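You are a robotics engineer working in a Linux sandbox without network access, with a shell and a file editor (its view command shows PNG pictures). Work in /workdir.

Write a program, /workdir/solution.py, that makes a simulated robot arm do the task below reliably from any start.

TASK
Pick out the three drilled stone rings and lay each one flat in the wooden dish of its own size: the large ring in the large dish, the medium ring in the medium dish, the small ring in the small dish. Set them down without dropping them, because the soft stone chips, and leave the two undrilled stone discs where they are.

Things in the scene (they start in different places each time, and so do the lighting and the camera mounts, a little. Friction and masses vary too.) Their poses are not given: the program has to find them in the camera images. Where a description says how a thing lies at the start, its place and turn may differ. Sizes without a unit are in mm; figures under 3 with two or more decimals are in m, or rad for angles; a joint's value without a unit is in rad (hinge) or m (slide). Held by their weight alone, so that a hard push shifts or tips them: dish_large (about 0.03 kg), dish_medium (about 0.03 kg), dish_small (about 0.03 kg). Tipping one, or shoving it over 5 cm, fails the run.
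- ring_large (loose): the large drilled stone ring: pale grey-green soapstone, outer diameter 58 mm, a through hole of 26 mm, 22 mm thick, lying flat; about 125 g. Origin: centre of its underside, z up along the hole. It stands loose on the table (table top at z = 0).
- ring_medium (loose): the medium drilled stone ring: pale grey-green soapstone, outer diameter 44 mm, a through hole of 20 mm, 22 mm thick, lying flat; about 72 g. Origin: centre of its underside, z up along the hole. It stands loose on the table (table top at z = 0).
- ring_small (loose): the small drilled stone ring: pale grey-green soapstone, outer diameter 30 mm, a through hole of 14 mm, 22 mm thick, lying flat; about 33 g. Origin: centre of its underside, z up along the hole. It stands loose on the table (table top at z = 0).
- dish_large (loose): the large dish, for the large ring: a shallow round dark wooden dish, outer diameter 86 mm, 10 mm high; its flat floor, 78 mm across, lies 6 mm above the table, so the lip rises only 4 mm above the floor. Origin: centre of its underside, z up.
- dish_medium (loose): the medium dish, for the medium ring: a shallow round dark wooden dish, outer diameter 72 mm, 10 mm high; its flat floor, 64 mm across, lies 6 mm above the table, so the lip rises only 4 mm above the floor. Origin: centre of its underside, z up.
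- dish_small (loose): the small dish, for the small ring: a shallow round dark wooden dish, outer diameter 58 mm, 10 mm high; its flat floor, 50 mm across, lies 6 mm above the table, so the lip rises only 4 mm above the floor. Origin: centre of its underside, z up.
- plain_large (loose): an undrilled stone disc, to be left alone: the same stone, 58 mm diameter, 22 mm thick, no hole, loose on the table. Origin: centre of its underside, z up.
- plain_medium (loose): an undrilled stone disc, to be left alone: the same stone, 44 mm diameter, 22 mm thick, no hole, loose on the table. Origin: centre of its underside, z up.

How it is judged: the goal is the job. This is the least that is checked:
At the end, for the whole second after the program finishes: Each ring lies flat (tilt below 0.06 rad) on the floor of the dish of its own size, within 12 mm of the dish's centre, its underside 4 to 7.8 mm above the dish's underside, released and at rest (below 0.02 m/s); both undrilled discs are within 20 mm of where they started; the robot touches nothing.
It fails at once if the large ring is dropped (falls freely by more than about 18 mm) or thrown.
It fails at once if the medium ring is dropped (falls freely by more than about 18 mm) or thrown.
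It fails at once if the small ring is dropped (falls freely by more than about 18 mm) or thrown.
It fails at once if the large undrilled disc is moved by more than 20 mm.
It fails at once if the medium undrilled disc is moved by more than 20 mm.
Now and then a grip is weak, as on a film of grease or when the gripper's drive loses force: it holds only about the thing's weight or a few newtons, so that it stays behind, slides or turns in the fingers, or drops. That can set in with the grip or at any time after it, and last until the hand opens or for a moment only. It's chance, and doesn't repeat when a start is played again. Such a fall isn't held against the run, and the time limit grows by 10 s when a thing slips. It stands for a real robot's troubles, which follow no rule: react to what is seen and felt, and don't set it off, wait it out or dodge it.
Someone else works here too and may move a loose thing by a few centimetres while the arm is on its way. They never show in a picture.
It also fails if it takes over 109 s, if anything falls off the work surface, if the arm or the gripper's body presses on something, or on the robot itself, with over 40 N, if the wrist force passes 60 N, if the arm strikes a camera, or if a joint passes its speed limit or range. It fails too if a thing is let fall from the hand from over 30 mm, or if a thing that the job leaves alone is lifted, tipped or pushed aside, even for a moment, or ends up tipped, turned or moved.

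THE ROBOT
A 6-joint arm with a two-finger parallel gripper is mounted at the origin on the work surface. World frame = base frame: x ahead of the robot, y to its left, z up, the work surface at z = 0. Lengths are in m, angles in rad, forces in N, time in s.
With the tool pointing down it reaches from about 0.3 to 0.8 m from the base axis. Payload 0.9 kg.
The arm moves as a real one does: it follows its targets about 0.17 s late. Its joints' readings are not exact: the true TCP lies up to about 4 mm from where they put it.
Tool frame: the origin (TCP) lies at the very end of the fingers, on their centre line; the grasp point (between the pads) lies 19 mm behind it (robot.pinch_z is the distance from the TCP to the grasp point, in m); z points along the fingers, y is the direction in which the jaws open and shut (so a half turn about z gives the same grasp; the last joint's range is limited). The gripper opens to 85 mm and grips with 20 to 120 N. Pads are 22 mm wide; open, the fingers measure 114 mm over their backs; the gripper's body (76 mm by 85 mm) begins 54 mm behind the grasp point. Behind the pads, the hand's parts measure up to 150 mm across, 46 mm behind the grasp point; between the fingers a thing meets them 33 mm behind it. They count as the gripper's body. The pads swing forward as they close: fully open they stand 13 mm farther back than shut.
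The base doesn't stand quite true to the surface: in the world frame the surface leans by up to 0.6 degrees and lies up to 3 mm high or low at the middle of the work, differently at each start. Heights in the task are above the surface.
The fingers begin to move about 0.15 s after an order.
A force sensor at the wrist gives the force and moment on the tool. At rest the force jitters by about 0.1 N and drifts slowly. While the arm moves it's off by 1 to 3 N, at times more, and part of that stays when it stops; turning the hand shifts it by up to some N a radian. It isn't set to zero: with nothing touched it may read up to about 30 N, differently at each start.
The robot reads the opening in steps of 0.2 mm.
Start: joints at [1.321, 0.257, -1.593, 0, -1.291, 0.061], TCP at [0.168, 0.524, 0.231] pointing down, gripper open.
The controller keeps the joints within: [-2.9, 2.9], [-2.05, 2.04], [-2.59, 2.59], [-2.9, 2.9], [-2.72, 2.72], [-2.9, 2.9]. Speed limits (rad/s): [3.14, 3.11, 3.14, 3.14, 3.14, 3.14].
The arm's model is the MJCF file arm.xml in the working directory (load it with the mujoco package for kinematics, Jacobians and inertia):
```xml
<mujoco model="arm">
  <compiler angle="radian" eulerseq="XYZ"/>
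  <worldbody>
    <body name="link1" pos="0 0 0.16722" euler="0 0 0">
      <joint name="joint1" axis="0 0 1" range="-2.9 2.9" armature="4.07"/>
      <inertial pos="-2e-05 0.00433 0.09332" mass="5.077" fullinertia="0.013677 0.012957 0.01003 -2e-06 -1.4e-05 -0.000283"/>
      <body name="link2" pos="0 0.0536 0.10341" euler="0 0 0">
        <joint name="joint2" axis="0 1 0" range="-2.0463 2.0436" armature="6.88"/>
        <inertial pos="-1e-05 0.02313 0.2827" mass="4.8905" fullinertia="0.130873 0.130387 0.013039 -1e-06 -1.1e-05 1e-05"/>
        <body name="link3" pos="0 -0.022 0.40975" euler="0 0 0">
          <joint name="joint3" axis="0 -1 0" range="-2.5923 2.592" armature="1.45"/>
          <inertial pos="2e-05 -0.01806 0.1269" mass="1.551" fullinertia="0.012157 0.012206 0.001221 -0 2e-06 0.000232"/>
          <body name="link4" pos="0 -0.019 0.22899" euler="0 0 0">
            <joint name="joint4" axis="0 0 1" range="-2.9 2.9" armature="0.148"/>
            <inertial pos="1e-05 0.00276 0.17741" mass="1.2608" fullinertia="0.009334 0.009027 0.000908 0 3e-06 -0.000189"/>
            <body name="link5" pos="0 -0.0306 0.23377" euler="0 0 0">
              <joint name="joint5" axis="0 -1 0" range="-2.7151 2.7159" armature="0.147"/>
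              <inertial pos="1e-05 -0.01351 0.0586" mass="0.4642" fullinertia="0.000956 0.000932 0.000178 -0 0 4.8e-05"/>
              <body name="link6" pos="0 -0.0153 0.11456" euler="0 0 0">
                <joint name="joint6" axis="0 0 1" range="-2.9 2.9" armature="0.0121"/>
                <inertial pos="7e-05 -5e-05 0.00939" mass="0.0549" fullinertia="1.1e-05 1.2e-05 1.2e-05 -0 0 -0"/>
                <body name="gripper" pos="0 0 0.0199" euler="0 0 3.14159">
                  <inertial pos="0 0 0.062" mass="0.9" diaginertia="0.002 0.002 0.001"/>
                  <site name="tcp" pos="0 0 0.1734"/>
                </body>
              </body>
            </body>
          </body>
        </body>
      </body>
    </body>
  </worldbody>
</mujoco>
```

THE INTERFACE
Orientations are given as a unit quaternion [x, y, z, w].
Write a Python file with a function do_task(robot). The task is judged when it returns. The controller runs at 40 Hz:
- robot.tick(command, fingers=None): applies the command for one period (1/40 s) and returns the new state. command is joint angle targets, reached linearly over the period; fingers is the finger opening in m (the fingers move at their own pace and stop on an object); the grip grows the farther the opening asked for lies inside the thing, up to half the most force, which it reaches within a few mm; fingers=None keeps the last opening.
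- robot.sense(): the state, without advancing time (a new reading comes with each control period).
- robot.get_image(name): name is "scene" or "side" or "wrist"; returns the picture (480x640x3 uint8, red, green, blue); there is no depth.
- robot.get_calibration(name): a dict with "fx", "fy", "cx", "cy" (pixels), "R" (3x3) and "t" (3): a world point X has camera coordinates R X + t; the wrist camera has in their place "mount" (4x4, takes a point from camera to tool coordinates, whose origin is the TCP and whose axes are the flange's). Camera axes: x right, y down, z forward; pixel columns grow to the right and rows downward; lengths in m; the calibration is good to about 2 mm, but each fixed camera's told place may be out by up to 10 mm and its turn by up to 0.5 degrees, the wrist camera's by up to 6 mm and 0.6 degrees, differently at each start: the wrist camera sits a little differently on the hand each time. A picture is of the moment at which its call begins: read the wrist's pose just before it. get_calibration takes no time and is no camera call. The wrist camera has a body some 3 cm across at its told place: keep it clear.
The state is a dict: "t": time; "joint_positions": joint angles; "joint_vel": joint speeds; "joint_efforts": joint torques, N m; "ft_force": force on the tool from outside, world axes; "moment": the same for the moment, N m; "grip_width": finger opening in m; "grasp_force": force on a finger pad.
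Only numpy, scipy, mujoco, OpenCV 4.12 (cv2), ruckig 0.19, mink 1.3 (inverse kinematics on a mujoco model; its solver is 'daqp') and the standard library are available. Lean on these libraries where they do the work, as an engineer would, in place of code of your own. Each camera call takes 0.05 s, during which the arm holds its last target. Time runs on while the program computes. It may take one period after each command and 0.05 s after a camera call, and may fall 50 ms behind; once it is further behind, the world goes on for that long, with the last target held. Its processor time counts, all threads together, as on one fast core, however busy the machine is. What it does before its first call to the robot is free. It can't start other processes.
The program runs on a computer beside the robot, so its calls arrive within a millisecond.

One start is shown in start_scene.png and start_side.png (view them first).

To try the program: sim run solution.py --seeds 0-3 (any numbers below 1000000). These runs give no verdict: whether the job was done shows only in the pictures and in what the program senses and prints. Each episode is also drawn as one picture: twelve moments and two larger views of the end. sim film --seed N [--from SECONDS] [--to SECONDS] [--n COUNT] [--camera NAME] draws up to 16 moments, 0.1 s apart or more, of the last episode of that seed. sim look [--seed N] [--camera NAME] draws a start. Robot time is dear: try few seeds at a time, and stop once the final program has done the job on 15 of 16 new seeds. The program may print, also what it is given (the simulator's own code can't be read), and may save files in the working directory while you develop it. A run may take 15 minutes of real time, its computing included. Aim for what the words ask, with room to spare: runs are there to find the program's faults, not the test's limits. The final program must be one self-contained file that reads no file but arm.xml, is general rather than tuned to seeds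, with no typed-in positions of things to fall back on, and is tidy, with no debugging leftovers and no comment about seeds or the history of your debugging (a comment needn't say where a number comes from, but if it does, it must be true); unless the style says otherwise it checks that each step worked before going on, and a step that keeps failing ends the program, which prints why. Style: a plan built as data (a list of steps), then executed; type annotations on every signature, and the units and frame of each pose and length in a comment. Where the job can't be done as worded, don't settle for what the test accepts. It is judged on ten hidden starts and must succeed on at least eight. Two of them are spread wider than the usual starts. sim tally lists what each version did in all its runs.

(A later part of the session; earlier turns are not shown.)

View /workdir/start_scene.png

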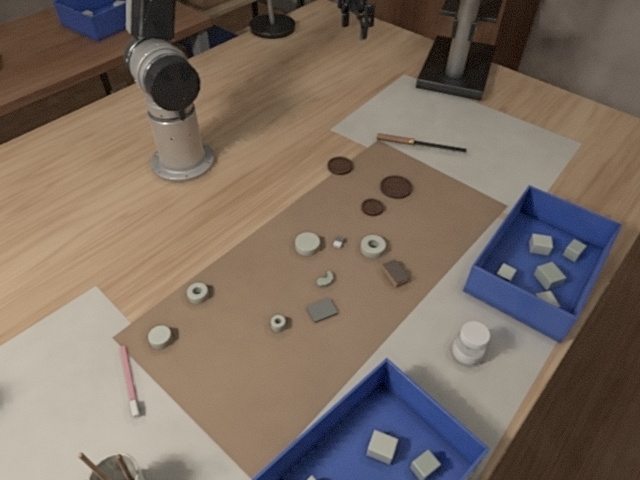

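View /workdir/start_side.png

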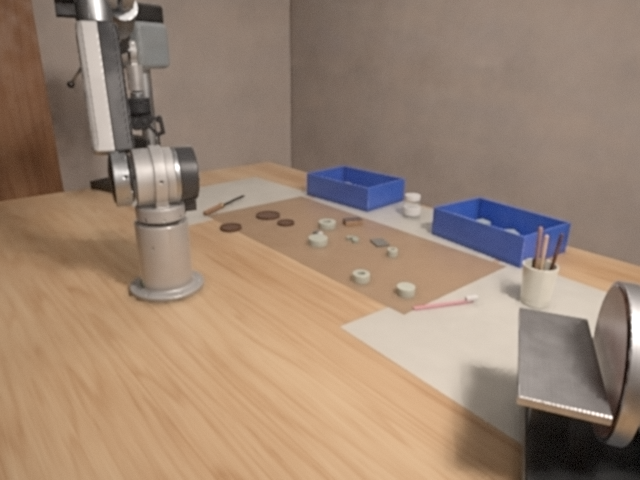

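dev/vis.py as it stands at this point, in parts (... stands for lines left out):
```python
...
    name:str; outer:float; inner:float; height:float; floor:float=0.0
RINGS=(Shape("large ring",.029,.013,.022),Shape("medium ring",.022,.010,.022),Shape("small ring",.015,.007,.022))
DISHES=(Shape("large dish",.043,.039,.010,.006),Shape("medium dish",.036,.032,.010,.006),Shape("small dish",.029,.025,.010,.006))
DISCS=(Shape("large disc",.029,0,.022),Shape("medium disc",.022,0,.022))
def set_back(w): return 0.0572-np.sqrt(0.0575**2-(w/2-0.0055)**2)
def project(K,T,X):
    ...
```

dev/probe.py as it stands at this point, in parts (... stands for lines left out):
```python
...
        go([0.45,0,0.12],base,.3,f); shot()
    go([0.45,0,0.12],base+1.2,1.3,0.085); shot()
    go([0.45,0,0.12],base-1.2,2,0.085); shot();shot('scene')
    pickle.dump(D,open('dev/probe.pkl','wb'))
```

```bash
cd /workdir; cat > solution.py <<'E'
"""Lay three drilled stone rings in the wooden dishes of their own sizes.

The wrist camera finds rings and dishes by fitting their known circular edges; its mount and the
lie of the table are calibrated from the same sightings. Rings are set down by feel.

Units are m, rad, s and N. A pose is a 4x4 matrix, in the world frame unless noted otherwise.
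The pose of a ring, disc or dish is the centre of its TOP face, z up along its axis.
"""
from __future__ import annotations

from collections import Counter, deque
from dataclasses import dataclass
from functools import cache
from typing import Any, Callable, Iterator, Sequence

import cv2
import mink
import mujoco
import numpy as np
import ruckig
from scipy.optimize import least_squares
from scipy.spatial.transform import Rotation

Array = np.ndarray

cv2.setNumThreads(1)


# ------------------------------------------------------------------------------ things, settings

@dataclass(frozen=True)
class Shape:
    """A round thing of known size."""
    name: str
    outer: float   # m, outer radius
    inner: float   # m, radius of the hole or of the dish's floor; 0 for a plain disc
    height: float  # m


RINGS = (Shape("large ring", 0.029, 0.013, 0.022),
         Shape("medium ring", 0.022, 0.010, 0.022),
         Shape("small ring", 0.015, 0.007, 0.022))
DISHES = (Shape("large dish", 0.043, 0.039, 0.010),
          Shape("medium dish", 0.036, 0.032, 0.010),
          Shape("small dish", 0.029, 0.025, 0.010))
DISCS = (Shape("large disc", 0.029, 0.0, 0.022),
         Shape("medium disc", 0.022, 0.0, 0.022))
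DISH_OF = dict(zip(RINGS, DISHES))
LIP = 0.004              # m, height of a dish's lip above its floor
FACETS = 0.988           # mean radius of a faceted outline, as a share of the nominal radius

PERIOD = 1 / 40          # s, control period
FULL_OPENING = 0.085     # m, between the pads
JAW_GAP = 0.009          # m, between each pad and the ring on the way down
SQUEEZE = 0.008          # m, by which the ordered opening lies inside the ring
GRIP_DEPTH = 0.015       # m, fingertips below the ring's top face; keeps them above a dish's lip
HOVER = 0.018            # m, TCP above a ring's top face for the last look
CARRY_HEIGHT = 0.040     # m, underside of a carried ring above the table
LOOK_HEIGHT = 0.090      # m, TCP above the table for a close look and for travel with an empty hand
LOOK_AHEAD = 0.045       # m, along tool x, from the TCP to a thing looked at with an empty hand
DISH_AHEAD = 0.070       # m, the same with a ring in the hand, which hides more
MIN_REACH = 0.29         # m, TCP from the base axis
TRAVEL_SPEED = 0.50      # m/s
CARRY_SPEED = 0.25       # m/s
NEAR_SPEED = 0.06        # m/s, between things
FEEL_SPEED = 0.010       # m/s, while waiting for contact
TURN_SPEED = 1.8         # rad/s
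CONTACT_FORCE = 3.0      # N, upward, that counts as contact when feeling
BUMP_FORCE = 8.0         # N, upward, that stops a faster descent
MIN_SUPPORT = 0.70       # share of a shape's visible outline that must lie on picture edges
STILL = 0.003            # m, two looks that agree this well show that a thing has stayed put
SEATED = 0.007           # m, largest accepted offset of a ring from the centre of its dish
MAX_TRIES = 5            # failures of one step that end the program

# Survey stations as (distance from the base axis in m, bearing in rad) of the TCP, world frame.
SURVEY_HEIGHT = 0.30     # m, TCP, world z
SURVEY = ((0.50, 0.72), (0.50, 0.26), (0.50, -0.20), (0.50, -0.66))
WIDER_SURVEY = ((0.38, -0.80), (0.36, 0.0), (0.38, 0.80), (0.62, 0.60), (0.63, 0.0), (0.62, -0.60))

DOWN = np.diag([1.0, -1.0, -1.0])  # tool axes in the world frame, pointing down with no turn


class StepFailed(Exception):
    """A step's check came out wrong; the message says how."""


# -------------------------------------------------------------------------------------- geometry

def pose(position: Sequence[float], rotvec: Sequence[float] = (0.0, 0.0, 0.0)) -> Array:
    """Pose from a position (m) and a rotation vector (rad), both in the parent frame."""
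    result = np.eye(4)
    result[:3, :3] = cv2.Rodrigues(np.array(rotvec, float))[0]
    result[:3, 3] = position
    return result


def hand_pose(position: Sequence[float], yaw: float) -> Array:
    """Tool pose pointing down at a world position (m), tool x turned by yaw (rad) from world x."""
    result = pose(position, (0.0, 0.0, yaw))
    result[:3, :3] = result[:3, :3] @ DOWN
    return result


def raised(frame: Array, height: float) -> Array:
    """The pose moved up along world z by height (m)."""
    return pose((0.0, 0.0, height)) @ frame


def transform(frame: Array, points: Array) -> Array:
    """Points (m) given in a frame, expressed in that frame's parent."""
    return points @ frame[:3, :3].T + frame[:3, 3]


def bearing(frame: Array) -> float:
    """Angle (rad) of a pose's position about the base axis."""
    return float(np.arctan2(frame[1, 3], frame[0, 3]))


def tilt(frame: Array) -> float:
    """Angle (rad) between a pose's z axis and the vertical."""
    return float(np.arccos(min(1.0, abs(frame[2, 2]))))


def apart(first: Array, second: Array) -> float:
    """Horizontal distance (m) between two poses."""
    return float(np.linalg.norm(first[:2, 3] - second[:2, 3]))


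def circle(radius: float, z: float = 0.0, count: int = 64) -> Array:
    """Points (m) of a circle about the local z axis."""
    angle = np.linspace(0.0, 2 * np.pi, count, endpoint=False)
    return np.column_stack([radius * np.cos(angle), radius * np.sin(angle), np.full(count, z)])


def tip_setback(opening: float) -> float:
    """How far (m, along tool z) the fingertips stand behind the TCP at an opening (m).

    The pads swing on links, which puts them 13 mm farther back when fully open.
    """
    link, shut_offset = 0.0575, 0.0055  # m, link length and its sideways lean when shut
    return float(np.sqrt(link**2 - shut_offset**2) - np.sqrt(link**2 - (opening / 2 - shut_offset)**2))


def hand_hulls(opening: float) -> list[Array]:
    """Convex point sets (m, tool frame) that cover the hand at an opening (m)."""
    def slab(half_x: float, y0: float, y1: float, z: float) -> list[tuple[float, float, float]]:
        return [(x, y, z) for x in (-half_x, half_x) for y in (y0, y1)]

    tip, gap = -tip_setback(opening), opening / 2
    hulls = [slab(0.020, -0.075, 0.075, -0.082) + slab(0.020, -0.075, 0.075, -0.095)]
    for side in (-1.0, 1.0):
        pad = side * (gap - 0.001), side * (gap + 0.010)
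        hulls.append(slab(0.012, *pad, tip) + slab(0.012, *pad, tip - 0.040))
        hulls.append(slab(0.014, side * gap, side * (gap + 0.035), tip - 0.040)
                     + slab(0.019, side * 0.008, side * 0.075, -0.090))
    return [np.array(hull) for hull in hulls]


# ------------------------------------------------------------------------------------------- arm

class Arm:
    """Smooth tool motions, guarded descents and the fingers."""

    def __init__(self, robot: Any) -> None:
        self.robot = robot
        self.model = mujoco.MjModel.from_xml_path("arm.xml")
        self.data = mujoco.MjData(self.model)
        self.task = mink.FrameTask("tcp", "site", position_cost=1.0, orientation_cost=0.3)
        self.limits = [mink.ConfigurationLimit(self.model, min_distance_from_limits=0.03)]
        self.solver = mink.Configuration(self.model)
        self.state = robot.sense()
        self.solver.update(np.array(self.state["joint_positions"]))
        self.target = self.tool()  # tool pose last commanded

    def forward(self, joints: Array) -> Array:
        """Tool pose at joint angles (rad)."""
        self.data.qpos[:] = joints
        mujoco.mj_kinematics(self.model, self.data)
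        site = self.data.site("tcp")
        result = pose(site.xpos)
        result[:3, :3] = site.xmat.reshape(3, 3)
        return result

    def tool(self) -> Array:
        """Tool pose by the latest joint readings."""
        return self.forward(self.state["joint_positions"])

    def command(self, target: Array) -> None:
        """Send the tool toward a nearby pose for one period."""
        self.task.set_target(mink.SE3.from_matrix(target))
        start = self.solver.q
        for _ in range(2):
            velocity = mink.solve_ik(self.solver, [self.task], PERIOD, "daqp", 1e-6, limits=self.limits)
            self.solver.integrate_inplace(velocity, PERIOD)
        step, largest = self.solver.q - start, 2.6 * PERIOD  # rad
        self.solver.update(start + step * largest / max(largest, np.abs(step).max()))
        self.target = target
        self.state = self.robot.tick(self.solver.q)

    def settle(self) -> None:
        """Hold the target until the arm has caught up with it."""
        for _ in range(40):
            self.command(self.target)
            lag = np.abs(self.solver.q - self.state["joint_positions"]).max()  # rad
            if lag < 0.002 and np.abs(self.state["joint_vel"]).max() < 0.015:
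                return

    def path(self, goal: Array, bulge: float = 0.0) -> Callable[[float], Array]:
        """Tool pose as a function of progress 0..1 from the current target to a goal.

        The path sweeps round the base axis, bowed to its left by bulge (m) at the middle.
        """
        def polar(frame: Array) -> Array:
            turn = hand_pose((0.0, 0.0, 0.0), bearing(frame))[:3, :3]
            relative = Rotation.from_matrix(turn.T @ frame[:3, :3]).as_rotvec()
            return np.r_[np.hypot(*frame[:2, 3]), bearing(frame), frame[2, 3], relative]

        first, last = polar(self.target), polar(goal)
        chord = goal[:2, 3] - self.target[:2, 3]
        bow = 4 * bulge * np.array([-chord[1], chord[0]]) / max(np.linalg.norm(chord), 1e-9)

        def at(progress: float) -> Array:
            radius, angle, z, *relative = first + progress * (last - first)
            xy = radius * np.array([np.cos(angle), np.sin(angle)]) + bow * progress * (1 - progress)
            return hand_pose((*xy, z), angle) @ pose((0.0, 0.0, 0.0), relative)

        return at

    def stream(self, goal: Array, speed: float, bulge: float = 0.0) -> Iterator[Array]:
        """One tool pose per period, jerk limited, up to a speed (m/s)."""
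        at = self.path(goal, bulge)
        knots = np.array([at(progress) for progress in np.linspace(0.0, 1.0, 9)])
        length = np.linalg.norm(np.diff(knots[:, :3, 3], axis=0), axis=1).sum() + 1e-6
        turns = Rotation.from_matrix(knots[:, :3, :3])
        angle = (turns[:-1].inv() * turns[1:]).magnitude().sum() + 1e-6
        request = ruckig.InputParameter(1)
        request.current_position, request.target_position = [0.0], [1.0]
        request.max_velocity = [min(speed / length, TURN_SPEED / angle, 50.0)]
        request.max_acceleration = [min((0.3 + 2.5 * speed) / length, 6.0 / angle, 200.0)]
        request.max_jerk = [8.0 * request.max_acceleration[0]]
        trajectory = ruckig.Trajectory(1)
        ruckig.Ruckig(1).calculate(request, trajectory)
        for t in np.arange(PERIOD, trajectory.duration, PERIOD):
            yield at(trajectory.at_time(t)[0][0])
        yield goal

    def move(self, goal: Array, speed: float = TRAVEL_SPEED) -> None:
        """Move the tool to a pose; it arrives a little after this returns."""
        for target in self.stream(goal, speed):
            self.command(target)

    def rise_to(self, z: float) -> None:
        """Move straight up until the TCP is at least at world height z (m)."""
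        if z > self.target[2, 3] + 0.001:
            self.move(raised(self.target, z - self.target[2, 3]), CARRY_SPEED)

    def descend(self, goal: Array, speed: float, limit: float) -> Array | None:
        """Move from rest to a lower pose, stopping if something pushes up by over limit (N).

        Returns the tool pose at contact, or None if the way was free.
        """
        def targets() -> Iterator[Array]:
            yield from self.stream(goal, speed)
            yield from [goal] * 8

        forces = deque([self.state["ft_force"][2]], maxlen=16)
        for target in targets():
            self.command(target)
            if self.state["ft_force"][2] - np.median(forces) > limit:
                contact = self.tool()
                self.command(contact)
                self.settle()
                return contact
            forces.append(self.state["ft_force"][2])
        return None

    def order_fingers(self, opening: float) -> None:
        """Start the fingers toward an opening (m)."""
        self.state = self.robot.tick(self.solver.q, opening)

    def fingers(self, opening: float) -> None:
        """Move the fingers toward an opening (m) and wait until they stand still."""
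        self.order_fingers(opening)
        widths: deque[float] = deque(maxlen=5)
        for count in range(60):
            self.command(self.target)
            widths.append(self.state["grip_width"])
            if count >= 11 and np.ptp(widths) < 0.0003:
                return

    def holds(self, ring: Shape) -> bool:
        """Whether the closed fingers are being kept apart by the ring."""
        return abs(self.state["grip_width"] - 2 * ring.outer) < SQUEEZE / 2


# ---------------------------------------------------------------------------------------- vision

@dataclass(frozen=True)
class Sighting:
    """A shape fitted to one picture."""
    shape: Shape
    pose: Array     # world frame
    support: float  # share of the visible outline that lies on picture edges


@cache
def circle_kernels(radius: float) -> tuple[Array, Array, Array]:
    """Filters for a circle of a radius in cells: two for its doubled normal angle, one plain."""
    half = int(radius + 4)
    y, x = np.mgrid[-half:half + 1, -half:half + 1]
    weight = np.exp(-0.5 * ((np.hypot(x, y) - radius) / 0.8)**2)
    weight = (weight / weight.sum()).astype(np.float32)
    doubled = 2 * np.arctan2(y, x).astype(np.float32)
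    return weight * np.cos(doubled), weight * np.sin(doubled), weight


def gradient_moments(image: Array) -> tuple[Array, Array, Array]:
    """Per pixel, the colour-averaged products xx, yy and xy of the picture's gradient."""
    dx, dy = (cv2.Sobel(image, -1, *order, scale=1 / 8) for order in ((1, 0), (0, 1)))
    mean = np.full((1, 3), 1 / 3)
    return cv2.transform(dx * dx, mean), cv2.transform(dy * dy, mean), cv2.transform(dx * dy, mean)


def sample(image: Array, pixels: Array) -> Array:
    """Interpolated values at an (n, m, 2) array of pixel coordinates; 0 outside the picture."""
    return cv2.remap(image, pixels.astype(np.float32), None, cv2.INTER_LINEAR)


class Picture:
    """One wrist camera picture, with the camera's pose and a mask of what the hand hides."""

    def __init__(self, image: Array, intrinsics: Array, joints: Array, tool: Array, mount: Array,
                 opening: float) -> None:
        self.image = cv2.GaussianBlur(image.astype(np.float32), (0, 0), 0.7)
        self.intrinsics = intrinsics
        self.joints = joints        # rad
        self.tool = tool
        self.camera = tool @ mount
        self.projection = intrinsics @ np.linalg.inv(self.camera)[:3]
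        self.clear = np.zeros(image.shape[:2], np.uint8)
        self.clear[3:-3, 3:-3] = 255
        for hull in hand_hulls(opening):
            self.hide(transform(tool, hull))

    def project(self, points: Array) -> Array:
        """Pixel coordinates of world points (m)."""
        scaled = points @ self.projection[:, :3].T + self.projection[:, 3]
        return scaled[..., :2] / scaled[..., 2:]

    def hide(self, points: Array) -> None:
        """Mask the convex hull of world points (m)."""
        cv2.fillConvexPoly(self.clear, cv2.convexHull(self.project(points).astype(np.int32)), 0)

    def hide_shape(self, shape: Shape, top: Array) -> None:
        """Mask a thing that stands at a pose, with a margin."""
        radius = shape.outer + 0.0015  # m
        self.hide(transform(top, np.vstack([circle(radius), circle(radius, -shape.height)])))

    def shows(self, points: Array) -> Array:
        """Which world points (m) fall in the unmasked part of the picture."""
        return sample(self.clear, self.project(points)[None])[0] == 255

    def rectify(self, corner: Array, cell: float, size: tuple[int, int]) -> tuple[Array, Array]:
        """Picture and mask resampled on the xy plane of a pose: size in cells, cell in m."""
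        homography = self.projection @ corner[:, [0, 1, 3]] @ np.diag([cell, cell, 1.0])
        flags = cv2.INTER_LINEAR | cv2.WARP_INVERSE_MAP
        return (cv2.warpPerspective(self.image, homography, size, flags=flags),
                cv2.warpPerspective(self.clear, homography, size, flags=flags) == 255)

    def candidates(self, shape: Shape, plane: Array, reach: tuple[float, float]) -> list[Array]:
        """Likely poses of a shape in the xy plane of a pose, within reach (m) along its x and y."""
        cell = max(0.001, abs(self.camera[2, 3] - plane[2, 3]) / self.intrinsics[0, 0] * 1.15)  # m
        half = np.ceil((np.array(reach) + shape.outer) / cell).astype(int) + 3
        corner = plane @ pose((*(-half * cell), 0.0))
        image, clear = self.rectify(corner, cell, tuple(2 * half + 1))
        xx, yy, xy = gradient_moments(image)
        gain = clear / (xx + yy + np.float32(2.5**2))
        fields = ((xx - yy) * gain, 2 * xy * gain, clear.astype(np.float32))
        score = np.zeros_like(xx)
        radii = [radius for radius in (shape.outer, shape.inner) if radius]
        for radius in radii:
            kernels = circle_kernels(round(radius * FACETS / cell, 1))
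            cos, sin, seen = (cv2.filter2D(field, -1, kernel, borderType=cv2.BORDER_CONSTANT)
                              for field, kernel in zip(fields, kernels))
            score += (cos + sin) / np.maximum(np.sqrt(np.abs(seen)), 0.5) / len(radii)
        peaks = np.argwhere((score > 0.3) & (score == cv2.dilate(score, np.ones((7, 7), np.uint8))))
        best = sorted(peaks, key=lambda peak: -score[tuple(peak)])[:3]
        return [corner @ pose((column * cell, row * cell, 0.0)) for row, column in best]

    def edges(self, pixels: Array, normals: Array, span: float) -> tuple[Array, Array]:
        """For each pixel, the offset (px) along its normal to the best edge within span (px),
        and whether that edge is distinct and runs square to the normal."""
        steps = np.arange(-span - 1.0, span + 1.01, 0.5)
        line = pixels[:, None] + steps[:, None] * normals[:, None]
        side = 0.5 * normals[:, None, ::-1] * (1.0, -1.0)
        left, right = sample(self.image, line + side), sample(self.image, line - side)
        profile = (left + right) / 2
        across = np.sqrt(np.mean((profile[:, 2:] - profile[:, :-2])**2, axis=2))
        along = np.sqrt(np.mean((left - right)[:, 1:-1]**2, axis=2))
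        before, middle, after = across[:, :-2], across[:, 1:-1], across[:, 2:]
        merit = np.sqrt(middle) * np.exp(-(steps[2:-2] / span)**2) * ((middle >= before) & (middle > after))
        pick = np.arange(len(pixels)), merit.argmax(axis=1)
        bend = np.maximum(2 * middle[pick] - before[pick] - after[pick], 1e-6)
        offsets = steps[2:-2][pick[1]] + np.clip(0.25 * (after[pick] - before[pick]) / bend, -0.5, 0.5)
        good = (merit[pick] > 0) & (middle[pick] > 1.5) & (along[:, 1:-1][pick] < 0.45 * middle[pick])
        return offsets, good

    def fit(self, shape: Shape, start: Array, slack: tuple[float, float]) -> Sighting | None:
        """Fit a shape's edges; slack is the expected error of start in height (m) and tilt (rad)."""
        rims = np.vstack([circle(radius * FACETS) for radius in (shape.outer, shape.inner) if radius])
        foot = circle(shape.outer * FACETS, -shape.height)
        eye = transform(np.linalg.inv(start), self.camera[:3, 3])  # m, frame of start
        facing = foot[:, :2] @ eye[:2] > shape.outer**2 + 0.8 * shape.outer * -eye[2] * 0.1 + 0.16 * shape.outer * eye[2]
        points = np.vstack([rims, foot[facing]])
        on_top = np.arange(len(points)) < len(rims)
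        seen = self.shows(transform(start, points))
        if seen[on_top].mean() < 0.25:
            return None
        points, on_top = points[seen], on_top[seen]
        ahead = points + 0.01 * np.cross((0.0, 0.0, 1.0), points)
        prior = 1 / np.array([0.02, 0.02, slack[0], slack[1], slack[1]])

        def placed(change: Array) -> Array:
            return start @ pose(change[:3], (*change[3:], 0.0))

        change = np.zeros(5)  # m, m, m, rad, rad in the frame of start
        for span in (4.0, 3.0, 2.0, 2.0, 2.0):
            pixels = self.project(transform(placed(change), points))
            normals = (self.project(transform(placed(change), ahead)) - pixels)[:, ::-1] * (1.0, -1.0)
            normals /= np.linalg.norm(normals, axis=1, keepdims=True)
            offsets, good = self.edges(pixels, normals, span)
            jacobian = np.column_stack([
                np.sum((self.project(transform(placed(change + nudge), points)) - pixels) * normals, axis=1)
                for nudge in 1e-5 * np.eye(5)]) / 1e-5
            weights = good * np.where(on_top, 1.0, 0.3) / (1 + (offsets / (0.35 * span))**2)
            step = np.linalg.solve(jacobian.T * weights @ jacobian + np.diag(prior**2),
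                                   jacobian.T @ (weights * offsets) - prior**2 * change)
            change += step
        tolerance = 0.7 + 0.0003 * self.intrinsics[0, 0] / np.linalg.norm(eye)  # px
        hits = good & (np.abs(offsets - jacobian @ step) < tolerance)
        return Sighting(shape, placed(change), float(hits[on_top].mean()))

    def colours(self, top: Array, radii: Sequence[float]) -> Array:
        """Unmasked colours on circles of the given radii (m) about a pose."""
        points = transform(top, np.vstack([circle(radius) for radius in radii]))
        return sample(self.image, self.project(points)[None])[0][self.shows(points)]

    def looks_right(self, sighting: Sighting) -> bool:
        """Whether the material fits: plain grey-green stone, or reddish brown wood."""
        shape = sighting.shape
        if shape in DISHES:
            radii = (shape.inner - 0.004, shape.inner + 0.002)
        else:
            radii = np.linspace(shape.inner + 0.002, shape.outer - 0.002, 6)
        colours = self.colours(sighting.pose, radii)
        if len(colours) < 16:
            return False
        redness = (colours[:, 0] - colours[:, 1]) / (colours[:, 0] + colours[:, 1] + 1.0)
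        if shape in DISHES:
            return bool(np.percentile(redness, 25) > 0.025)
        low, high = np.percentile(colours[:, 1], (5, 95))
        return bool(np.percentile(redness, 90) < 0.04 and low > 0.6 * high)

    def find(self, shape: Shape, planes: Sequence[Array], reach: tuple[float, float],
             slack: tuple[float, float] = (0.003, 0.005)) -> Sighting | None:
        """The best sighting of a shape near any of the given poses; see candidates and fit."""
        fits = [self.fit(shape, start, slack)
                for plane in planes for start in self.candidates(shape, plane, reach)]
        sound = [fit for fit in fits if fit and fit.support >= MIN_SUPPORT and self.looks_right(fit)]
        return max(sound, key=lambda fit: fit.support, default=None)


class ClutterMap:
    """Where the table shows the edges of things, from the latest picture of each place."""
    CELL = 0.002                   # m
    CORNER = (0.10, -0.80, 0.012)  # m, world position of the first cell
    SIZE = (420, 800)              # cells along world x and y

    def __init__(self) -> None:
        self.cost = np.full(self.SIZE[::-1], 0.1, np.float32)

    def update(self, picture: Picture) -> None:
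        """Take in a picture. Colour edges weigh more than brightness edges, which shadows have too."""
        image, clear = picture.rectify(pose(self.CORNER), self.CELL, self.SIZE)
        features = cv2.transform(np.log(image + 8.0), np.array([[0.3, 0.4, 0.3], [6, -6, 0], [0, 4, -4]]))
        xx, yy, _ = gradient_moments(features)
        strength = np.clip((np.sqrt(xx + yy) - 0.02) / 0.06, 0.0, 1.0)
        clear = cv2.erode(clear.astype(np.uint8), np.ones((5, 5), np.uint8)) > 0
        self.cost[clear] = strength[clear]

    def at(self, points: Array) -> Array:
        """Cost 0..1 under each of an (n, m, 3) array of world points (m)."""
        return sample(self.cost, (points[..., :2] - self.CORNER[:2]) / self.CELL)


@dataclass(frozen=True)
class Calibration:
    """The wrist camera's mount and the table's plane."""
    mount: Array  # camera pose in the tool frame
    plane: Array  # table height (m) at the base axis, and its slopes along world x and y

    def table(self, frame: Array) -> float:
        """World z (m) of the table under a pose."""
        return float(self.plane @ (1.0, frame[0, 3], frame[1, 3]))


def adjust(told_mount: Array, views: Sequence[tuple[Picture, Sighting]]) -> tuple[Calibration, Array]:
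    """Bundle adjustment of mount, table plane and the things' places over many sightings.

    Returns the calibration and, for each sighting, how far (m) it lies off the line of sight.
    """
    shapes = list(dict.fromkeys(sighting.shape for _, sighting in views))
    index = np.array([shapes.index(sighting.shape) for _, sighting in views])
    heights = np.array([shape.height for shape in shapes])
    from_world = np.array([np.linalg.inv(picture.tool) for picture, _ in views])
    seen = np.array([transform(np.linalg.inv(picture.camera), sighting.pose[:3, 3])
                     for picture, sighting in views])  # m, camera frame
    places = np.array([np.median([sighting.pose[:2, 3] for _, sighting in views if sighting.shape == shape], axis=0)
                       for shape in shapes])
    spread = np.array([0.004, 0.004, 0.002, 0.006, 0.006, 0.006, 0.010, 0.010, 0.010])  # m and rad

    def unpack(x: Array) -> Calibration:
        change = x[:9] * spread
        return Calibration(pose(change[:3]) @ told_mount @ pose((0.0, 0.0, 0.0), change[3:6]), change[6:])

    def misses(x: Array) -> Array:
        calibration = unpack(x)
        xy = places + 0.01 * x[9:].reshape(-1, 2)
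        z = calibration.plane[0] + xy @ calibration.plane[1:] + heights
        world = np.column_stack([xy, z, np.ones(len(z))])[index]
        local = np.einsum("nij,nj->ni", np.linalg.inv(calibration.mount) @ from_world, world)
        return local[:, :2] - seen[:, :2] * (local[:, 2] / seen[:, 2])[:, None]

    def residuals(x: Array) -> Array:
        return np.r_[(misses(x) / (0.003 * seen[:, 2:])).ravel(), x[:9]]

    x = np.zeros(9 + places.size)
    for loss in ("soft_l1", "cauchy"):
        x = least_squares(residuals, x, loss=loss, f_scale=2.0, ftol=1e-4, max_nfev=30).x
    return unpack(x), np.linalg.norm(misses(x), axis=1)


# ----------------------------------------------------------------------------------------- steps

class Job:
    """What is known about the scene, and the steps that the plan is made of."""

    def __init__(self, robot: Any) -> None:
        self.robot = robot
        self.arm = Arm(robot)
        told = robot.get_calibration("wrist")
        self.intrinsics = np.array([[told["fx"], 0.0, told["cx"]], [0.0, told["fy"], told["cy"]], [0.0, 0.0, 1.0]])
        self.told_mount = np.array(told["mount"])  # camera pose in the tool frame
        self.calibration = Calibration(self.told_mount, np.zeros(3))
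        self.clutter = ClutterMap()
        self.views: list[tuple[Picture, Sighting]] = []
        self.where: dict[Shape, Array] = {}        # last known pose of each thing
        self.in_hand: Array | None = None          # pose of the held ring in the tool frame
        self.tip_bias: float | None = None         # m, height felt by the fingertips minus height seen
        self.blocked: list[tuple[Shape, float]] = []  # hand yaws (rad) at which a finger met something

    # Looking

    def picture(self) -> Picture:
        """Let the arm come to rest and take a wrist picture."""
        self.arm.settle()
        state = self.robot.sense()
        image = self.robot.get_image("wrist")
        joints = np.array(state["joint_positions"])
        return Picture(image, self.intrinsics, joints, self.arm.forward(joints), self.calibration.mount,
                       state["grip_width"])

    def on_table(self, shape: Shape, place: Array) -> Array:
        """Pose of a thing lying flat on the table under a pose."""
        return pose((*place[:2, 3], self.calibration.table(place) + shape.height))

    def viewpoint(self, place: Array, turn: float = 0.0, ahead: float = LOOK_AHEAD,
                  height: float = LOOK_HEIGHT) -> Array:
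        """Tool pose that has a place ahead (m) of the fingers, at a height (m) above the table.

        The hand faces away from the base, but for a turn (rad).
        """
        over = hand_pose((*place[:2, 3], self.calibration.table(place) + height), bearing(place) + turn)
        view = over @ pose((-ahead, 0.0, 0.0))
        view[:2, 3] *= max(1.0, MIN_REACH / np.hypot(*view[:2, 3]))
        return view

    def travel(self, goal: Array) -> None:
        """Take the empty hand to a pose, clear of the things on the table."""
        if apart(goal, self.arm.target) > 0.01:
            self.arm.rise_to(self.calibration.table(self.arm.target) + 0.05)
        self.arm.move(goal)

    def scan(self, stations: Sequence[tuple[float, float]], shapes: Sequence[Shape]) -> Iterator[tuple[Picture, Sighting]]:
        """Sightings of shapes from each survey station in turn."""
        for radius, angle in stations:
            self.travel(hand_pose((radius * np.cos(angle), radius * np.sin(angle), SURVEY_HEIGHT), angle))
            picture = self.picture()
            self.clutter.update(picture)
            middle = picture.tool @ pose((0.05, -0.02, 0.0))
            for shape in shapes:
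                plane = self.on_table(shape, middle) @ pose((0.0, 0.0, 0.0), (0.0, 0.0, angle))
                sighting = picture.find(shape, [plane], (0.16, 0.33), (0.006, 0.005))
                if sighting and picture.shows(transform(sighting.pose, circle(shape.outer))).mean() > 0.8:
                    yield picture, sighting

    def find_ring(self, picture: Picture, ring: Shape, near: Array, reach: float) -> Array | None:
        """Pose of a loose ring within reach (m) of a pose, whether flat or leaning on something."""
        flat = self.on_table(ring, near)
        sighting = picture.find(ring, [flat, raised(flat, 0.007)], (reach, reach), (0.004, 0.01))
        if sighting is None or sighting.support < 0.85:
            centre = raised(flat if sighting is None else self.on_table(ring, sighting.pose), 0.008)
            leaning = [centre @ pose((0.0, 0.0, 0.0), axis) for axis in circle(0.3, count=6)]
            other = picture.find(ring, [raised(flat, 0.02), *leaning], (reach, reach), (0.010, 0.3))
            if other and (sighting is None or other.support > sighting.support + 0.08):
                sighting = other
        return sighting and sighting.pose

    def find_dish(self, picture: Picture, dish: Shape, reach: float) -> Array | None:
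        """Pose of a dish within reach (m) of where it was last seen."""
        sighting = picture.find(dish, [self.on_table(dish, self.where[dish])], (reach, reach), (0.0003, 0.003))
        return sighting and sighting.pose

    def locate(self, shape: Shape) -> Picture:
        """Bring a thing's pose up to date with a close look, searching for it if it is gone."""
        def look(turn: float, height: float, reach: float) -> Picture | None:
            self.travel(self.viewpoint(self.where[shape], turn, height=height))
            picture = self.picture()
            self.clutter.update(picture)
            found = (self.find_ring(picture, shape, self.where[shape], reach) if shape in RINGS
                     else self.find_dish(picture, shape, reach))
            if found is None:
                return None
            shift, self.where[shape] = apart(found, self.where[shape]), found
            return picture if shift < 0.025 and height == LOOK_HEIGHT else look(turn, LOOK_HEIGHT, 0.05)

        picture = look(0.0, LOOK_HEIGHT, 0.07) or look(1.0, 0.20, 0.16)
        if picture:
            return picture
        for _, sighting in self.scan(SURVEY + WIDER_SURVEY, [shape]):
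            self.where[shape] = sighting.pose
            if picture := look(0.0, LOOK_HEIGHT, 0.07):
                return picture
        raise StepFailed(f"the {shape.name} cannot be found")

    def measure_grip(self, picture: Picture, ring: Shape) -> float:
        """Update the held ring's pose in the hand; returns how far (m) it has slid down."""
        expected = picture.tool @ self.in_hand
        sighting = self.arm.holds(ring) and picture.find(
            ring, [expected, raised(expected, -0.007)], (0.010, 0.006), (0.006, 0.15))
        if not sighting:
            raise StepFailed(f"the {ring.name} is not seen in the hand")
        self.in_hand = np.linalg.inv(picture.tool) @ sighting.pose
        picture.hide_shape(ring, sighting.pose)
        return float(expected[2, 3] - sighting.pose[2, 3])

    # Choosing

    def grasp_yaw(self, ring: Shape) -> float:
        """Hand yaw (rad, world frame) that leaves the fingers the most room beside a ring."""
        top = self.where[ring]
        yaws = bearing(top) + np.linspace(-np.pi / 2, np.pi / 2, 37)
        across, outward = np.meshgrid(np.linspace(-0.020, 0.020, 21), np.linspace(0.006, 0.032, 14))
        weight = np.minimum(np.interp(abs(across), (0.012, 0.021), (1, 0)),
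                            np.interp(outward, (0.022, 0.034), (1, 0))).ravel()
        finger = np.column_stack([across.ravel(), ring.outer + outward.ravel(), 0 * weight])  # m, tool frame
        both = np.vstack([finger, -finger])
        points = np.array([transform(hand_pose(top[:3, 3], yaw), both) for yaw in yaws])
        cost = np.maximum(self.clutter.at(points), self.covered(points, [ring, *self.bases(ring)]) * 3.0)
        cost = cost @ np.tile(weight, 2) / weight.sum() + 0.01 * np.abs(yaws - bearing(top))
        jaw_slope = np.abs(top[0, 2] * np.sin(yaws) - top[1, 2] * np.cos(yaws))
        cost += 10.0 * np.maximum(jaw_slope - 0.04, 0.0)
        for yaw in (yaw for shape, yaw in self.blocked if shape == ring):
            cost += np.abs(np.sin(yaws - yaw)) < 0.4
        return float(yaws[np.argmin(cost)])

    def bases(self, ring: Shape) -> list[Shape]:
        """The things that a ring lies in or on."""
        return [shape for shape, top in self.where.items()
                if shape != ring and apart(top, self.where[ring]) < shape.outer]

    def covered(self, points: Array, ignored: Sequence[Shape]) -> Array:
        """Which world points (m) lie over a known thing other than the ignored ones."""
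        return np.any([np.linalg.norm(points[..., :2] - top[:2, 3], axis=-1) < shape.outer + 0.002
                       for shape, top in self.where.items() if shape not in ignored], axis=0)

    def carry_bulge(self, ring: Shape, goal: Array) -> float:
        """Sideways bow (m) of the way to a goal that takes a ring over the fewest things."""
        def exposure(bulge: float) -> float:
            at = self.arm.path(goal, bulge)
            centres = np.array([at(progress)[:3, 3] for progress in np.linspace(0.0, 1.0, 40)])
            radii = np.hypot(centres[:, 0], centres[:, 1])
            if bulge and (radii.min() < MIN_REACH + 0.02 or radii.max() > 0.72):
                return np.inf
            points = centres[:, None] + np.vstack([circle(ring.outer + 0.008, count=16), circle(0.01, count=6)])
            length = np.linalg.norm(np.diff(centres, axis=0), axis=1).sum()
            return length * (0.05 + np.maximum(self.clutter.at(points), self.covered(points, [ring])).mean())

        return min(np.linspace(-0.2, 0.2, 21).round(3), key=exposure)

    # Handling

    def carry_to(self, ring: Shape, goal: Array, bulge: float = 0.0) -> None:
        """Move with a ring in the hand; if it is lost, note where and come to a stop."""
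        for target in self.arm.stream(goal, CARRY_SPEED, bulge):
            previous = self.arm.target
            self.arm.command(target)
            if not self.arm.holds(ring):
                coast = pose(target[:3, 3] - previous[:3, 3])
                for share in np.linspace(0.9, 0.0, 8):
                    self.arm.command(pose(share * coast[:3, 3]) @ self.arm.target)
                raise StepFailed(f"the {ring.name} slipped out of the hand")
            self.where[ring] = self.arm.tool() @ self.in_hand

    def lower(self, ring: Shape, surface: float) -> float:
        """Lower the held ring onto a surface near world z (m); returns its underside's z at contact."""
        def gap(tool: Array) -> float:
            top = tool @ self.in_hand
            return top[2, 3] - ring.height * np.cos(tilt(top)) - ring.outer * np.sin(tilt(top)) - surface

        start = self.arm.target
        contact = None
        if gap(start) > 0.008:
            contact = self.arm.descend(raised(start, 0.007 - gap(start)), NEAR_SPEED, BUMP_FORCE)
        if contact is None:
            contact = self.arm.descend(raised(start, -0.007 - gap(start)), FEEL_SPEED, CONTACT_FORCE)
        return surface + gap(self.arm.target if contact is None else contact)

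    def release(self, ring: Shape) -> None:
        """Open the fingers a little and draw them straight up."""
        self.where[ring] = self.arm.tool() @ self.in_hand
        self.arm.fingers(2 * ring.outer + 0.010)
        self.in_hand = None
        self.arm.rise_to(self.where[ring][2, 3] + HOVER)
        self.arm.order_fingers(FULL_OPENING)

    def free_hand(self, ring: Shape) -> None:
        """After a failure: put down a ring that is still held, and open the hand."""
        if self.in_hand is not None and self.arm.holds(ring):
            self.arm.settle()
            self.lower(ring, self.calibration.table(self.arm.target))
            self.release(ring)
        self.in_hand = None
        self.arm.rise_to(self.calibration.table(self.arm.target) + 0.05)
        self.arm.order_fingers(FULL_OPENING)

    # Steps of the plan

    def survey(self) -> None:
        """Find every ring and dish from above."""
        self.views += self.scan(SURVEY, RINGS + DISHES + DISCS)
        for station in WIDER_SURVEY:
            missing = [shape for shape in RINGS + DISHES if all(seen.shape != shape for _, seen in self.views)]
            if missing:
                self.views += self.scan([station], missing)
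        for _, sighting in sorted(self.views, key=lambda view: view[1].support):
            self.where[sighting.shape] = self.on_table(sighting.shape, sighting.pose)
        if missing := [shape.name for shape in RINGS + DISHES if shape not in self.where]:
            raise StepFailed(f"not found: {', '.join(missing)}")

    def calibrate(self) -> None:
        """Look at one group of things with the hand turned three ways, then adjust the camera."""
        stones = [shape for shape in self.where if shape not in DISHES]
        anchor = min(stones, key=lambda stone: sum(min(apart(self.where[stone], top), 0.25)
                                                   for top in self.where.values()))
        for turn, height in ((-1.4, 0.10), (0.0, 0.05), (1.4, 0.10)):
            self.travel(self.viewpoint(self.where[anchor], turn, 0.02, height))
            picture = self.picture()
            for shape, top in self.where.items():
                if picture.shows(transform(top, circle(shape.outer))).mean() > 0.8:
                    if sighting := picture.find(shape, [top], (0.02, 0.02), (0.006, 0.005)):
                        self.views.append((picture, sighting))
        calibration, misses = adjust(self.told_mount, self.views)
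        close_turns = {picture for (picture, _), miss in zip(self.views, misses)
                       if miss < 0.0015 and picture.tool[2, 3] < SURVEY_HEIGHT / 2}
        if len(close_turns) < 3:
            raise StepFailed("the close views of the things do not agree")
        self.calibration = calibration
        for (picture, sighting), miss in zip(self.views, misses):
            if miss < 0.003:
                seen = picture.tool @ calibration.mount @ np.linalg.inv(picture.camera) @ sighting.pose
                self.where[sighting.shape] = self.on_table(sighting.shape, seen)

    def reach(self, ring: Shape) -> None:
        """Bring the open fingers just above a ring, turned to where there is room for them."""
        self.free_hand(ring)
        self.locate(ring)
        top = self.where[ring]
        lean = np.cross((0.0, 0.0, 1.0), top[:3, 2]) * (tilt(top) > 0.06)
        hover = pose(top[:3, 3], lean) @ hand_pose((0.0, 0.0, HOVER), self.grasp_yaw(ring))
        self.arm.order_fingers(2 * (ring.outer + JAW_GAP))
        self.arm.move(hover, CARRY_SPEED)
        sighting = self.picture().find(ring, [top], (0.05, 0.05), (0.004, 0.005))
        if sighting is None:
            raise StepFailed(f"the {ring.name} is no longer under the hand")
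        self.where[ring] = sighting.pose
        if apart(sighting.pose, top) > STILL:
            raise StepFailed(f"the {ring.name} has moved")

    def grasp(self, ring: Shape) -> None:
        """Lower the fingers beside a ring and close them on it."""
        top, opening = self.where[ring], 2 * (ring.outer + JAW_GAP)
        level = self.arm.target.copy()  # TCP at the centre of the ring's top face
        level[:3, 3] = top[:3, 3]

        def tips_at(depth: float, width: float) -> Array:
            return level @ pose((0.0, 0.0, depth + tip_setback(width) - (self.tip_bias or 0.0)))

        goal = tips_at(GRIP_DEPTH if self.tip_bias is not None else ring.height - 0.009, 2 * ring.outer)
        if self.arm.descend(goal, NEAR_SPEED, BUMP_FORCE) is not None:
            self.blocked.append((ring, float(np.arctan2(level[1, 0], level[0, 0]))))
            raise StepFailed(f"a finger met something beside the {ring.name}")
        if self.tip_bias is None or TOUCH_ALWAYS:
            contact = self.arm.descend(tips_at(ring.height + 0.010, opening), FEEL_SPEED, CONTACT_FORCE)
            bias = np.inf if contact is None else contact[2, 3] + tip_setback(opening) - (top[2, 3] - ring.height)
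            if abs(bias) > 0.009:
                raise StepFailed("the table was not felt where it was seen")
            self.tip_bias = bias
            self.arm.move(tips_at(GRIP_DEPTH, 2 * ring.outer), NEAR_SPEED)
        self.arm.fingers(2 * ring.outer - SQUEEZE)
        if not self.arm.holds(ring):
            self.arm.fingers(opening)
            raise StepFailed(f"the fingers did not close on the {ring.name}")
        self.in_hand = np.linalg.inv(self.arm.tool()) @ top

    def lift(self, ring: Shape) -> None:
        """Raise a ring to carrying height and see that it came along."""
        rise = self.calibration.table(self.arm.target) + CARRY_HEIGHT + ring.height - self.where[ring][2, 3]
        self.carry_to(ring, raised(self.arm.target, rise))
        if self.measure_grip(self.picture(), ring) > 0.004:
            raise StepFailed(f"the {ring.name} slid in the fingers")

    def carry(self, ring: Shape) -> None:
        """Take a ring to just above the centre of its dish."""
        dish = DISH_OF[ring]
        height = CARRY_HEIGHT + ring.height + self.in_hand[2, 3]  # m, TCP above the table
        for ahead, extra_height, reach in ((DISH_AHEAD, 0.0, 0.07), (DISH_AHEAD + 0.03, 0.03, 0.10)):
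            view = self.viewpoint(self.where[dish], 0.0, ahead, height + extra_height)
            self.carry_to(ring, view, self.carry_bulge(ring, view))
            picture = self.picture()
            self.measure_grip(picture, ring)
            found = self.find_dish(picture, dish, reach)
            if found is not None:
                break
        else:
            raise StepFailed(f"the {dish.name} cannot be found")
        self.where[dish] = found
        over = self.viewpoint(found, 0.0, 0.0, height)
        over[:2, 3] += found[:2, 3] - (over @ self.in_hand)[:2, 3]
        self.carry_to(ring, over)
        picture = self.picture()
        self.measure_grip(picture, ring)
        check = self.find_dish(picture, dish, 0.05)
        if check is None or apart(check, found) > STILL:
            self.where[dish] = found if check is None else check
            raise StepFailed(f"the {dish.name} has moved")

    def set_down(self, ring: Shape) -> None:
        """Lower a ring until it rests on the floor of its dish, and let go."""
        dish_top = self.where[DISH_OF[ring]]
        foot = self.arm.target @ self.in_hand @ pose((0.0, 0.0, -ring.height))
        self.arm.move(pose((*(dish_top[:2, 3] - foot[:2, 3]), 0.0)) @ self.arm.target, NEAR_SPEED)
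        floor = dish_top[2, 3] - LIP
        miss = self.lower(ring, floor) - floor
        if miss > 0.010 and self.arm.holds(ring):
            self.arm.rise_to(self.arm.target[2, 3] + 0.02)
            raise StepFailed(f"the {ring.name} met something above its dish")
        self.release(ring)

    def check(self, ring: Shape) -> None:
        """See that a ring lies flat in the middle of its dish."""
        dish = DISH_OF[ring]
        picture = self.locate(ring)
        top = self.where[ring]
        picture.hide_shape(ring, top)
        found = self.find_dish(picture, dish, 0.07)
        if found is None:
            self.locate(dish)
        else:
            self.where[dish] = found
        offset = apart(top, self.where[dish])
        if offset > SEATED or tilt(top) > 0.1:
            raise StepFailed(f"the {ring.name} lies {1000 * offset:.0f} mm off centre, tilted {tilt(top):.2f} rad")

    def withdraw(self) -> None:
        """Leave the hand well above everything."""
        self.arm.rise_to(0.15)
        self.arm.settle()

TOUCH_ALWAYS = True

# ------------------------------------------------------------------------------------------ plan

@dataclass(frozen=True)
class Step:
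    """One entry of the plan: a method of Job and its arguments."""
    action: Callable[..., None]
    arguments: tuple[Shape, ...] = ()
    recovery: tuple[Step, ...] = ()  # what to do before another try, if the hand is empty

    def __str__(self) -> str:
        return " ".join([self.action.__name__, *(shape.name for shape in self.arguments)])


def build_plan() -> list[Step]:
    """Survey, calibrate, move each ring, look the earlier ones over again, and withdraw."""
    plan = [Step(Job.survey), Step(Job.calibrate)]
    checks = []
    for ring in RINGS:
        steps: list[Step] = []
        for action in (Job.reach, Job.grasp, Job.lift, Job.carry, Job.set_down, Job.check):
            steps.append(Step(action, (ring,), tuple(steps)))
        plan += steps
        checks.append(steps[-1])
    return [*plan, *reversed(checks[:-1]), Step(Job.withdraw)]


def execute(job: Job, plan: Sequence[Step]) -> None:
    """Run the steps in order; a failed one is tried again after its recovery steps."""
    todo = deque(plan)
    failures: Counter[str] = Counter()
    while todo:
        step = todo.popleft()
        try:
            step.action(job, *step.arguments)
        except StepFailed as reason:
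            failures[str(step)] += 1
            print(f"{job.arm.state['t']:.1f} s, {step}: {reason}")
            if failures[str(step)] >= MAX_TRIES:
                for ring in step.arguments:
                    job.free_hand(ring)
                job.withdraw()
                print(f"Giving up: '{step}' failed {MAX_TRIES} times, last because {reason}.")
                return
            todo.extendleft(reversed([*step.recovery, step]))
    print(f"Done at {job.arm.state['t']:.1f} s: each ring was seen lying in its dish.")


def do_task(robot: Any) -> None:
    """Entry point."""
    execute(Job(robot), build_plan())
E
cat > dev/t1.py <<'E'
import sys; sys.path.insert(0,'.')
from solution import *
import solution as S, pickle,time
np.set_printoptions(precision=4,suppress=True)
D=pickle.load(open('dev/probe.pkl','rb'));c=D['cal']['wrist'];K=np.array([[c['fx'],0,c['cx']],[0,c['fy'],c['cy']],[0,0,1]])
views=[];out=[]
for i in(3,4,5,6,9,11,12):
    n,s,(p,R),img=D['shots'][i];T=np.eye(4);T[:3,:3]=R;T[:3,3]=p
    P=Picture(img,K,s['joint_positions'],T,c['mount'],s['grip_width']);t0=time.time();print('--',i)
    for sh in RINGS+DISHES+DISCS:
        pl=pose((p[0]+.05,p[1],sh.height))
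        fs=[P.fit(sh,st,(.006,.005)) for st in P.candidates(sh,pl,(.16,.33))]
        print(sh.name,[((f.pose[:3,3]*1000).round(1).tolist(),round(f.support,2),P.looks_right(f)) for f in fs if f and f.support>.45])
        fs=[f for f in fs if f and f.support>.7 and P.looks_right(f)]
        if fs: views.append((P,max(fs,key=lambda f:f.support)))
    print(time.time()-t0)
    C=ClutterMap();t0=time.time();C.update(P);print(time.time()-t0);out.append(C.cost[150:650,50:350]*255)
t0=time.time();cal,m=adjust(c['mount'],views);print(time.time()-t0,cal.mount-c['mount'],cal.plane,m*1000)
cv2.imwrite('m.png',np.hstack(out))
E
python dev/t1.py
```

View /workdir/m.png

```text
-- 3
large ring [([462.7, 201.8, 22.5], 0.98, True), ([573.6, 266.8, 23.6], 0.5, False)]
medium ring []
small ring [([458.4, 194.5, -3.6], 0.59, False)]
large dish [([540.5, 67.9, 3.2], 0.64, True)]
medium dish [([541.3, 75.9, 12.3], 0.74, True), ([460.2, 194.3, -1.1], 0.63, False), ([577.3, 266.7, 3.8], 0.52, True)]
small dish [([575.9, 266.5, 16.9], 0.66, True), ([625.9, 181.2, 11.3], 0.5, False), ([463.3, 203.0, 25.7], 0.96, False)]
large disc [([462.5, 201.6, 21.2], 0.97, False), ([573.8, 266.8, 23.8], 0.7, False), ([542.7, 82.8, 26.8], 0.77, False)]
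medium disc [([626.7, 183.7, 22.3], 0.98, True), ([577.2, 268.6, 29.6], 0.67, False)]
0.5932819843292236
0.029026269912719727
-- 4
large ring [([461.5, 202.8, 18.6], 1.0, True)]
medium ring [([516.6, -94.6, 19.5], 0.99, True)]
small ring [([518.8, -91.0, 19.4], 0.52, False)]
large dish [([406.3, -274.5, 15.1], 0.84, True), ([538.7, 71.2, 3.9], 0.54, True)]
medium dish [([540.1, 67.7, 12.5], 0.75, True), ([579.9, 271.3, -3.5], 0.57, True), ([461.3, 205.2, 2.5], 0.61, False)]
small dish [([575.2, 260.9, 15.9], 0.84, True), ([515.5, -98.9, -1.9], 0.72, False), ([461.5, 202.6, 19.0], 0.85, False)]
large disc [([575.0, 260.4, 16.5], 0.84, False), ([461.2, 203.7, 16.8], 1.0, False), ([539.6, 71.4, 28.3], 0.7, False)]
medium disc [([516.5, -94.9, 18.0], 0.98, False), ([626.6, 186.7, 15.8], 1.0, True), ([573.3, 257.4, 31.0], 0.58, False)]
0.5798695087432861
0.026519060134887695
-- 5
large ring [([453.9, -439.6, 39.7], 0.48, False), ([514.8, -90.5, 4.7], 0.51, False)]
medium ring [([515.1, -91.5, 14.6], 1.0, True)]
small ring [([449.2, -453.3, 14.7], 0.99, True), ([515.0, -103.8, 29.0], 0.49, False)]
large dish [([404.4, -284.4, 11.1], 0.68, True), ([541.5, 72.4, 8.2], 0.5, True), ([637.0, -296.5, 8.7], 0.49, True)]
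medium dish [([538.2, 62.1, 12.1], 0.72, True), ([639.7, -287.8, -1.9], 0.7, False)]
small dish [([514.8, -90.2, 1.8], 0.57, False), ([534.4, 56.6, 11.0], 0.54, True)]
large disc [([631.8, -287.1, 21.5], 0.95, True), ([539.7, 46.2, 23.0], 0.65, False), ([536.6, 51.7, 24.0], 0.72, False)]
medium disc [([515.0, -90.6, 12.3], 1.0, False), ([514.7, -102.5, 14.1], 0.58, False), ([536.9, 49.5, 17.7], 0.7, False)]
0.5529818534851074
0.022584915161132812
-- 6
large ring [([461.1, 204.8, 19.0], 0.95, True)]
medium ring [([516.7, -93.0, 20.5], 0.98, True)]
small ring []
large dish [([537.9, 72.3, 7.7], 0.55, True), ([542.7, 71.6, 8.5], 0.61, True)]
medium dish [([539.7, 68.9, 10.9], 0.66, True), ([462.0, 206.9, 9.2], 0.46, False)]
small dish [([517.0, -98.1, 5.1], 0.62, False), ([541.4, 74.6, 14.7], 0.5, True), ([460.9, 205.2, 18.4], 0.51, False)]
large disc [([460.8, 205.8, 17.8], 0.98, False), ([539.1, 72.4, 22.7], 0.64, False), ([461.8, 182.1, 16.5], 0.48, False)]
medium disc [([516.6, -93.6, 19.2], 0.98, False)]
0.668673038482666
0.015195369720458984
-- 9
large ring [([461.1, 204.7, 19.2], 0.94, True)]
medium ring [([516.6, -93.0, 20.6], 0.99, True)]
small ring [([517.6, -84.2, 26.8], 0.47, False), ([455.5, 221.9, -3.6], 0.59, False)]
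large dish [([537.9, 72.4, 7.9], 0.58, True), ([542.5, 71.5, 8.2], 0.56, True)]
medium dish [([539.3, 68.9, 11.3], 0.68, True)]
small dish [([517.1, -97.0, 6.8], 0.58, False), ([460.9, 205.4, 18.4], 0.52, False)]
large disc [([460.8, 205.7, 18.0], 0.98, False), ([537.9, 69.3, 20.9], 0.73, False)]
medium disc [([516.6, -93.6, 19.2], 0.98, False)]
0.688610315322876
0.019948244094848633
-- 11
large ring [([538.7, 68.1, 24.3], 0.48, False)]
medium ring [([521.0, -98.6, 17.4], 1.0, True), ([513.4, -82.6, 25.8], 0.45, False)]
small ring [([514.3, -86.8, 32.5], 0.52, True)]
large dish [([541.5, 70.4, 9.7], 0.56, True)]
medium dish [([541.7, 66.6, 11.7], 0.63, True)]
small dish [([522.6, -101.4, 0.2], 0.49, False), ([526.4, -106.0, 7.0], 0.52, False)]
large disc [([538.1, 71.9, 22.4], 0.59, False), ([539.9, 67.8, 24.3], 0.7, False), ([517.4, -90.4, 24.8], 0.61, False)]
medium disc [([520.9, -97.9, 18.2], 1.0, False), ([516.0, -85.7, 20.8], 0.63, False), ([457.9, 170.5, 21.6], 0.65, False)]
0.7271530628204346
0.019070148468017578
-- 12
large ring []
medium ring [([518.5, -87.9, 20.8], 0.95, True)]
small ring []
large dish [([541.0, 78.7, 5.7], 0.62, True)]
medium dish [([541.1, 73.3, 11.0], 0.83, True)]
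small dish [([517.9, -90.9, 9.0], 0.49, False), ([542.9, 78.8, 13.8], 0.45, True), ([637.7, 215.3, -1.5], 0.47, False)]
large disc [([542.4, 66.5, 23.5], 0.53, False), ([517.7, -94.9, 21.2], 0.56, False), ([511.7, -92.0, 25.2], 0.52, False)]
medium disc [([518.4, -87.8, 20.3], 0.97, False), ([627.2, 192.4, 20.3], 1.0, True)]
0.7235844135284424
0.018288612365722656
0.02456355094909668 [[-0.0048 -0.0003  0.0012  0.0042]
 [-0.     -0.0023 -0.0094  0.0012]
 [ 0.0085  0.0012  0.0003 -0.0001]
 [ 0.      0.      0.      0.    ]] [-0.0028  0.0035  0.0089] [0.0164 7.2585 0.4561 0.5501 0.2977 0.     0.462  0.     0.3081 0.5058
 0.     1.5896 0.     0.1055 0.0297 0.1373 0.0548 0.5465 0.2496 0.2907
 0.746 ]
[ WARN:0@5.377] global loadsave.cpp:1063 imwrite_ Unsupported depth image for selected encoder is fallbacked to CV_8U.
```

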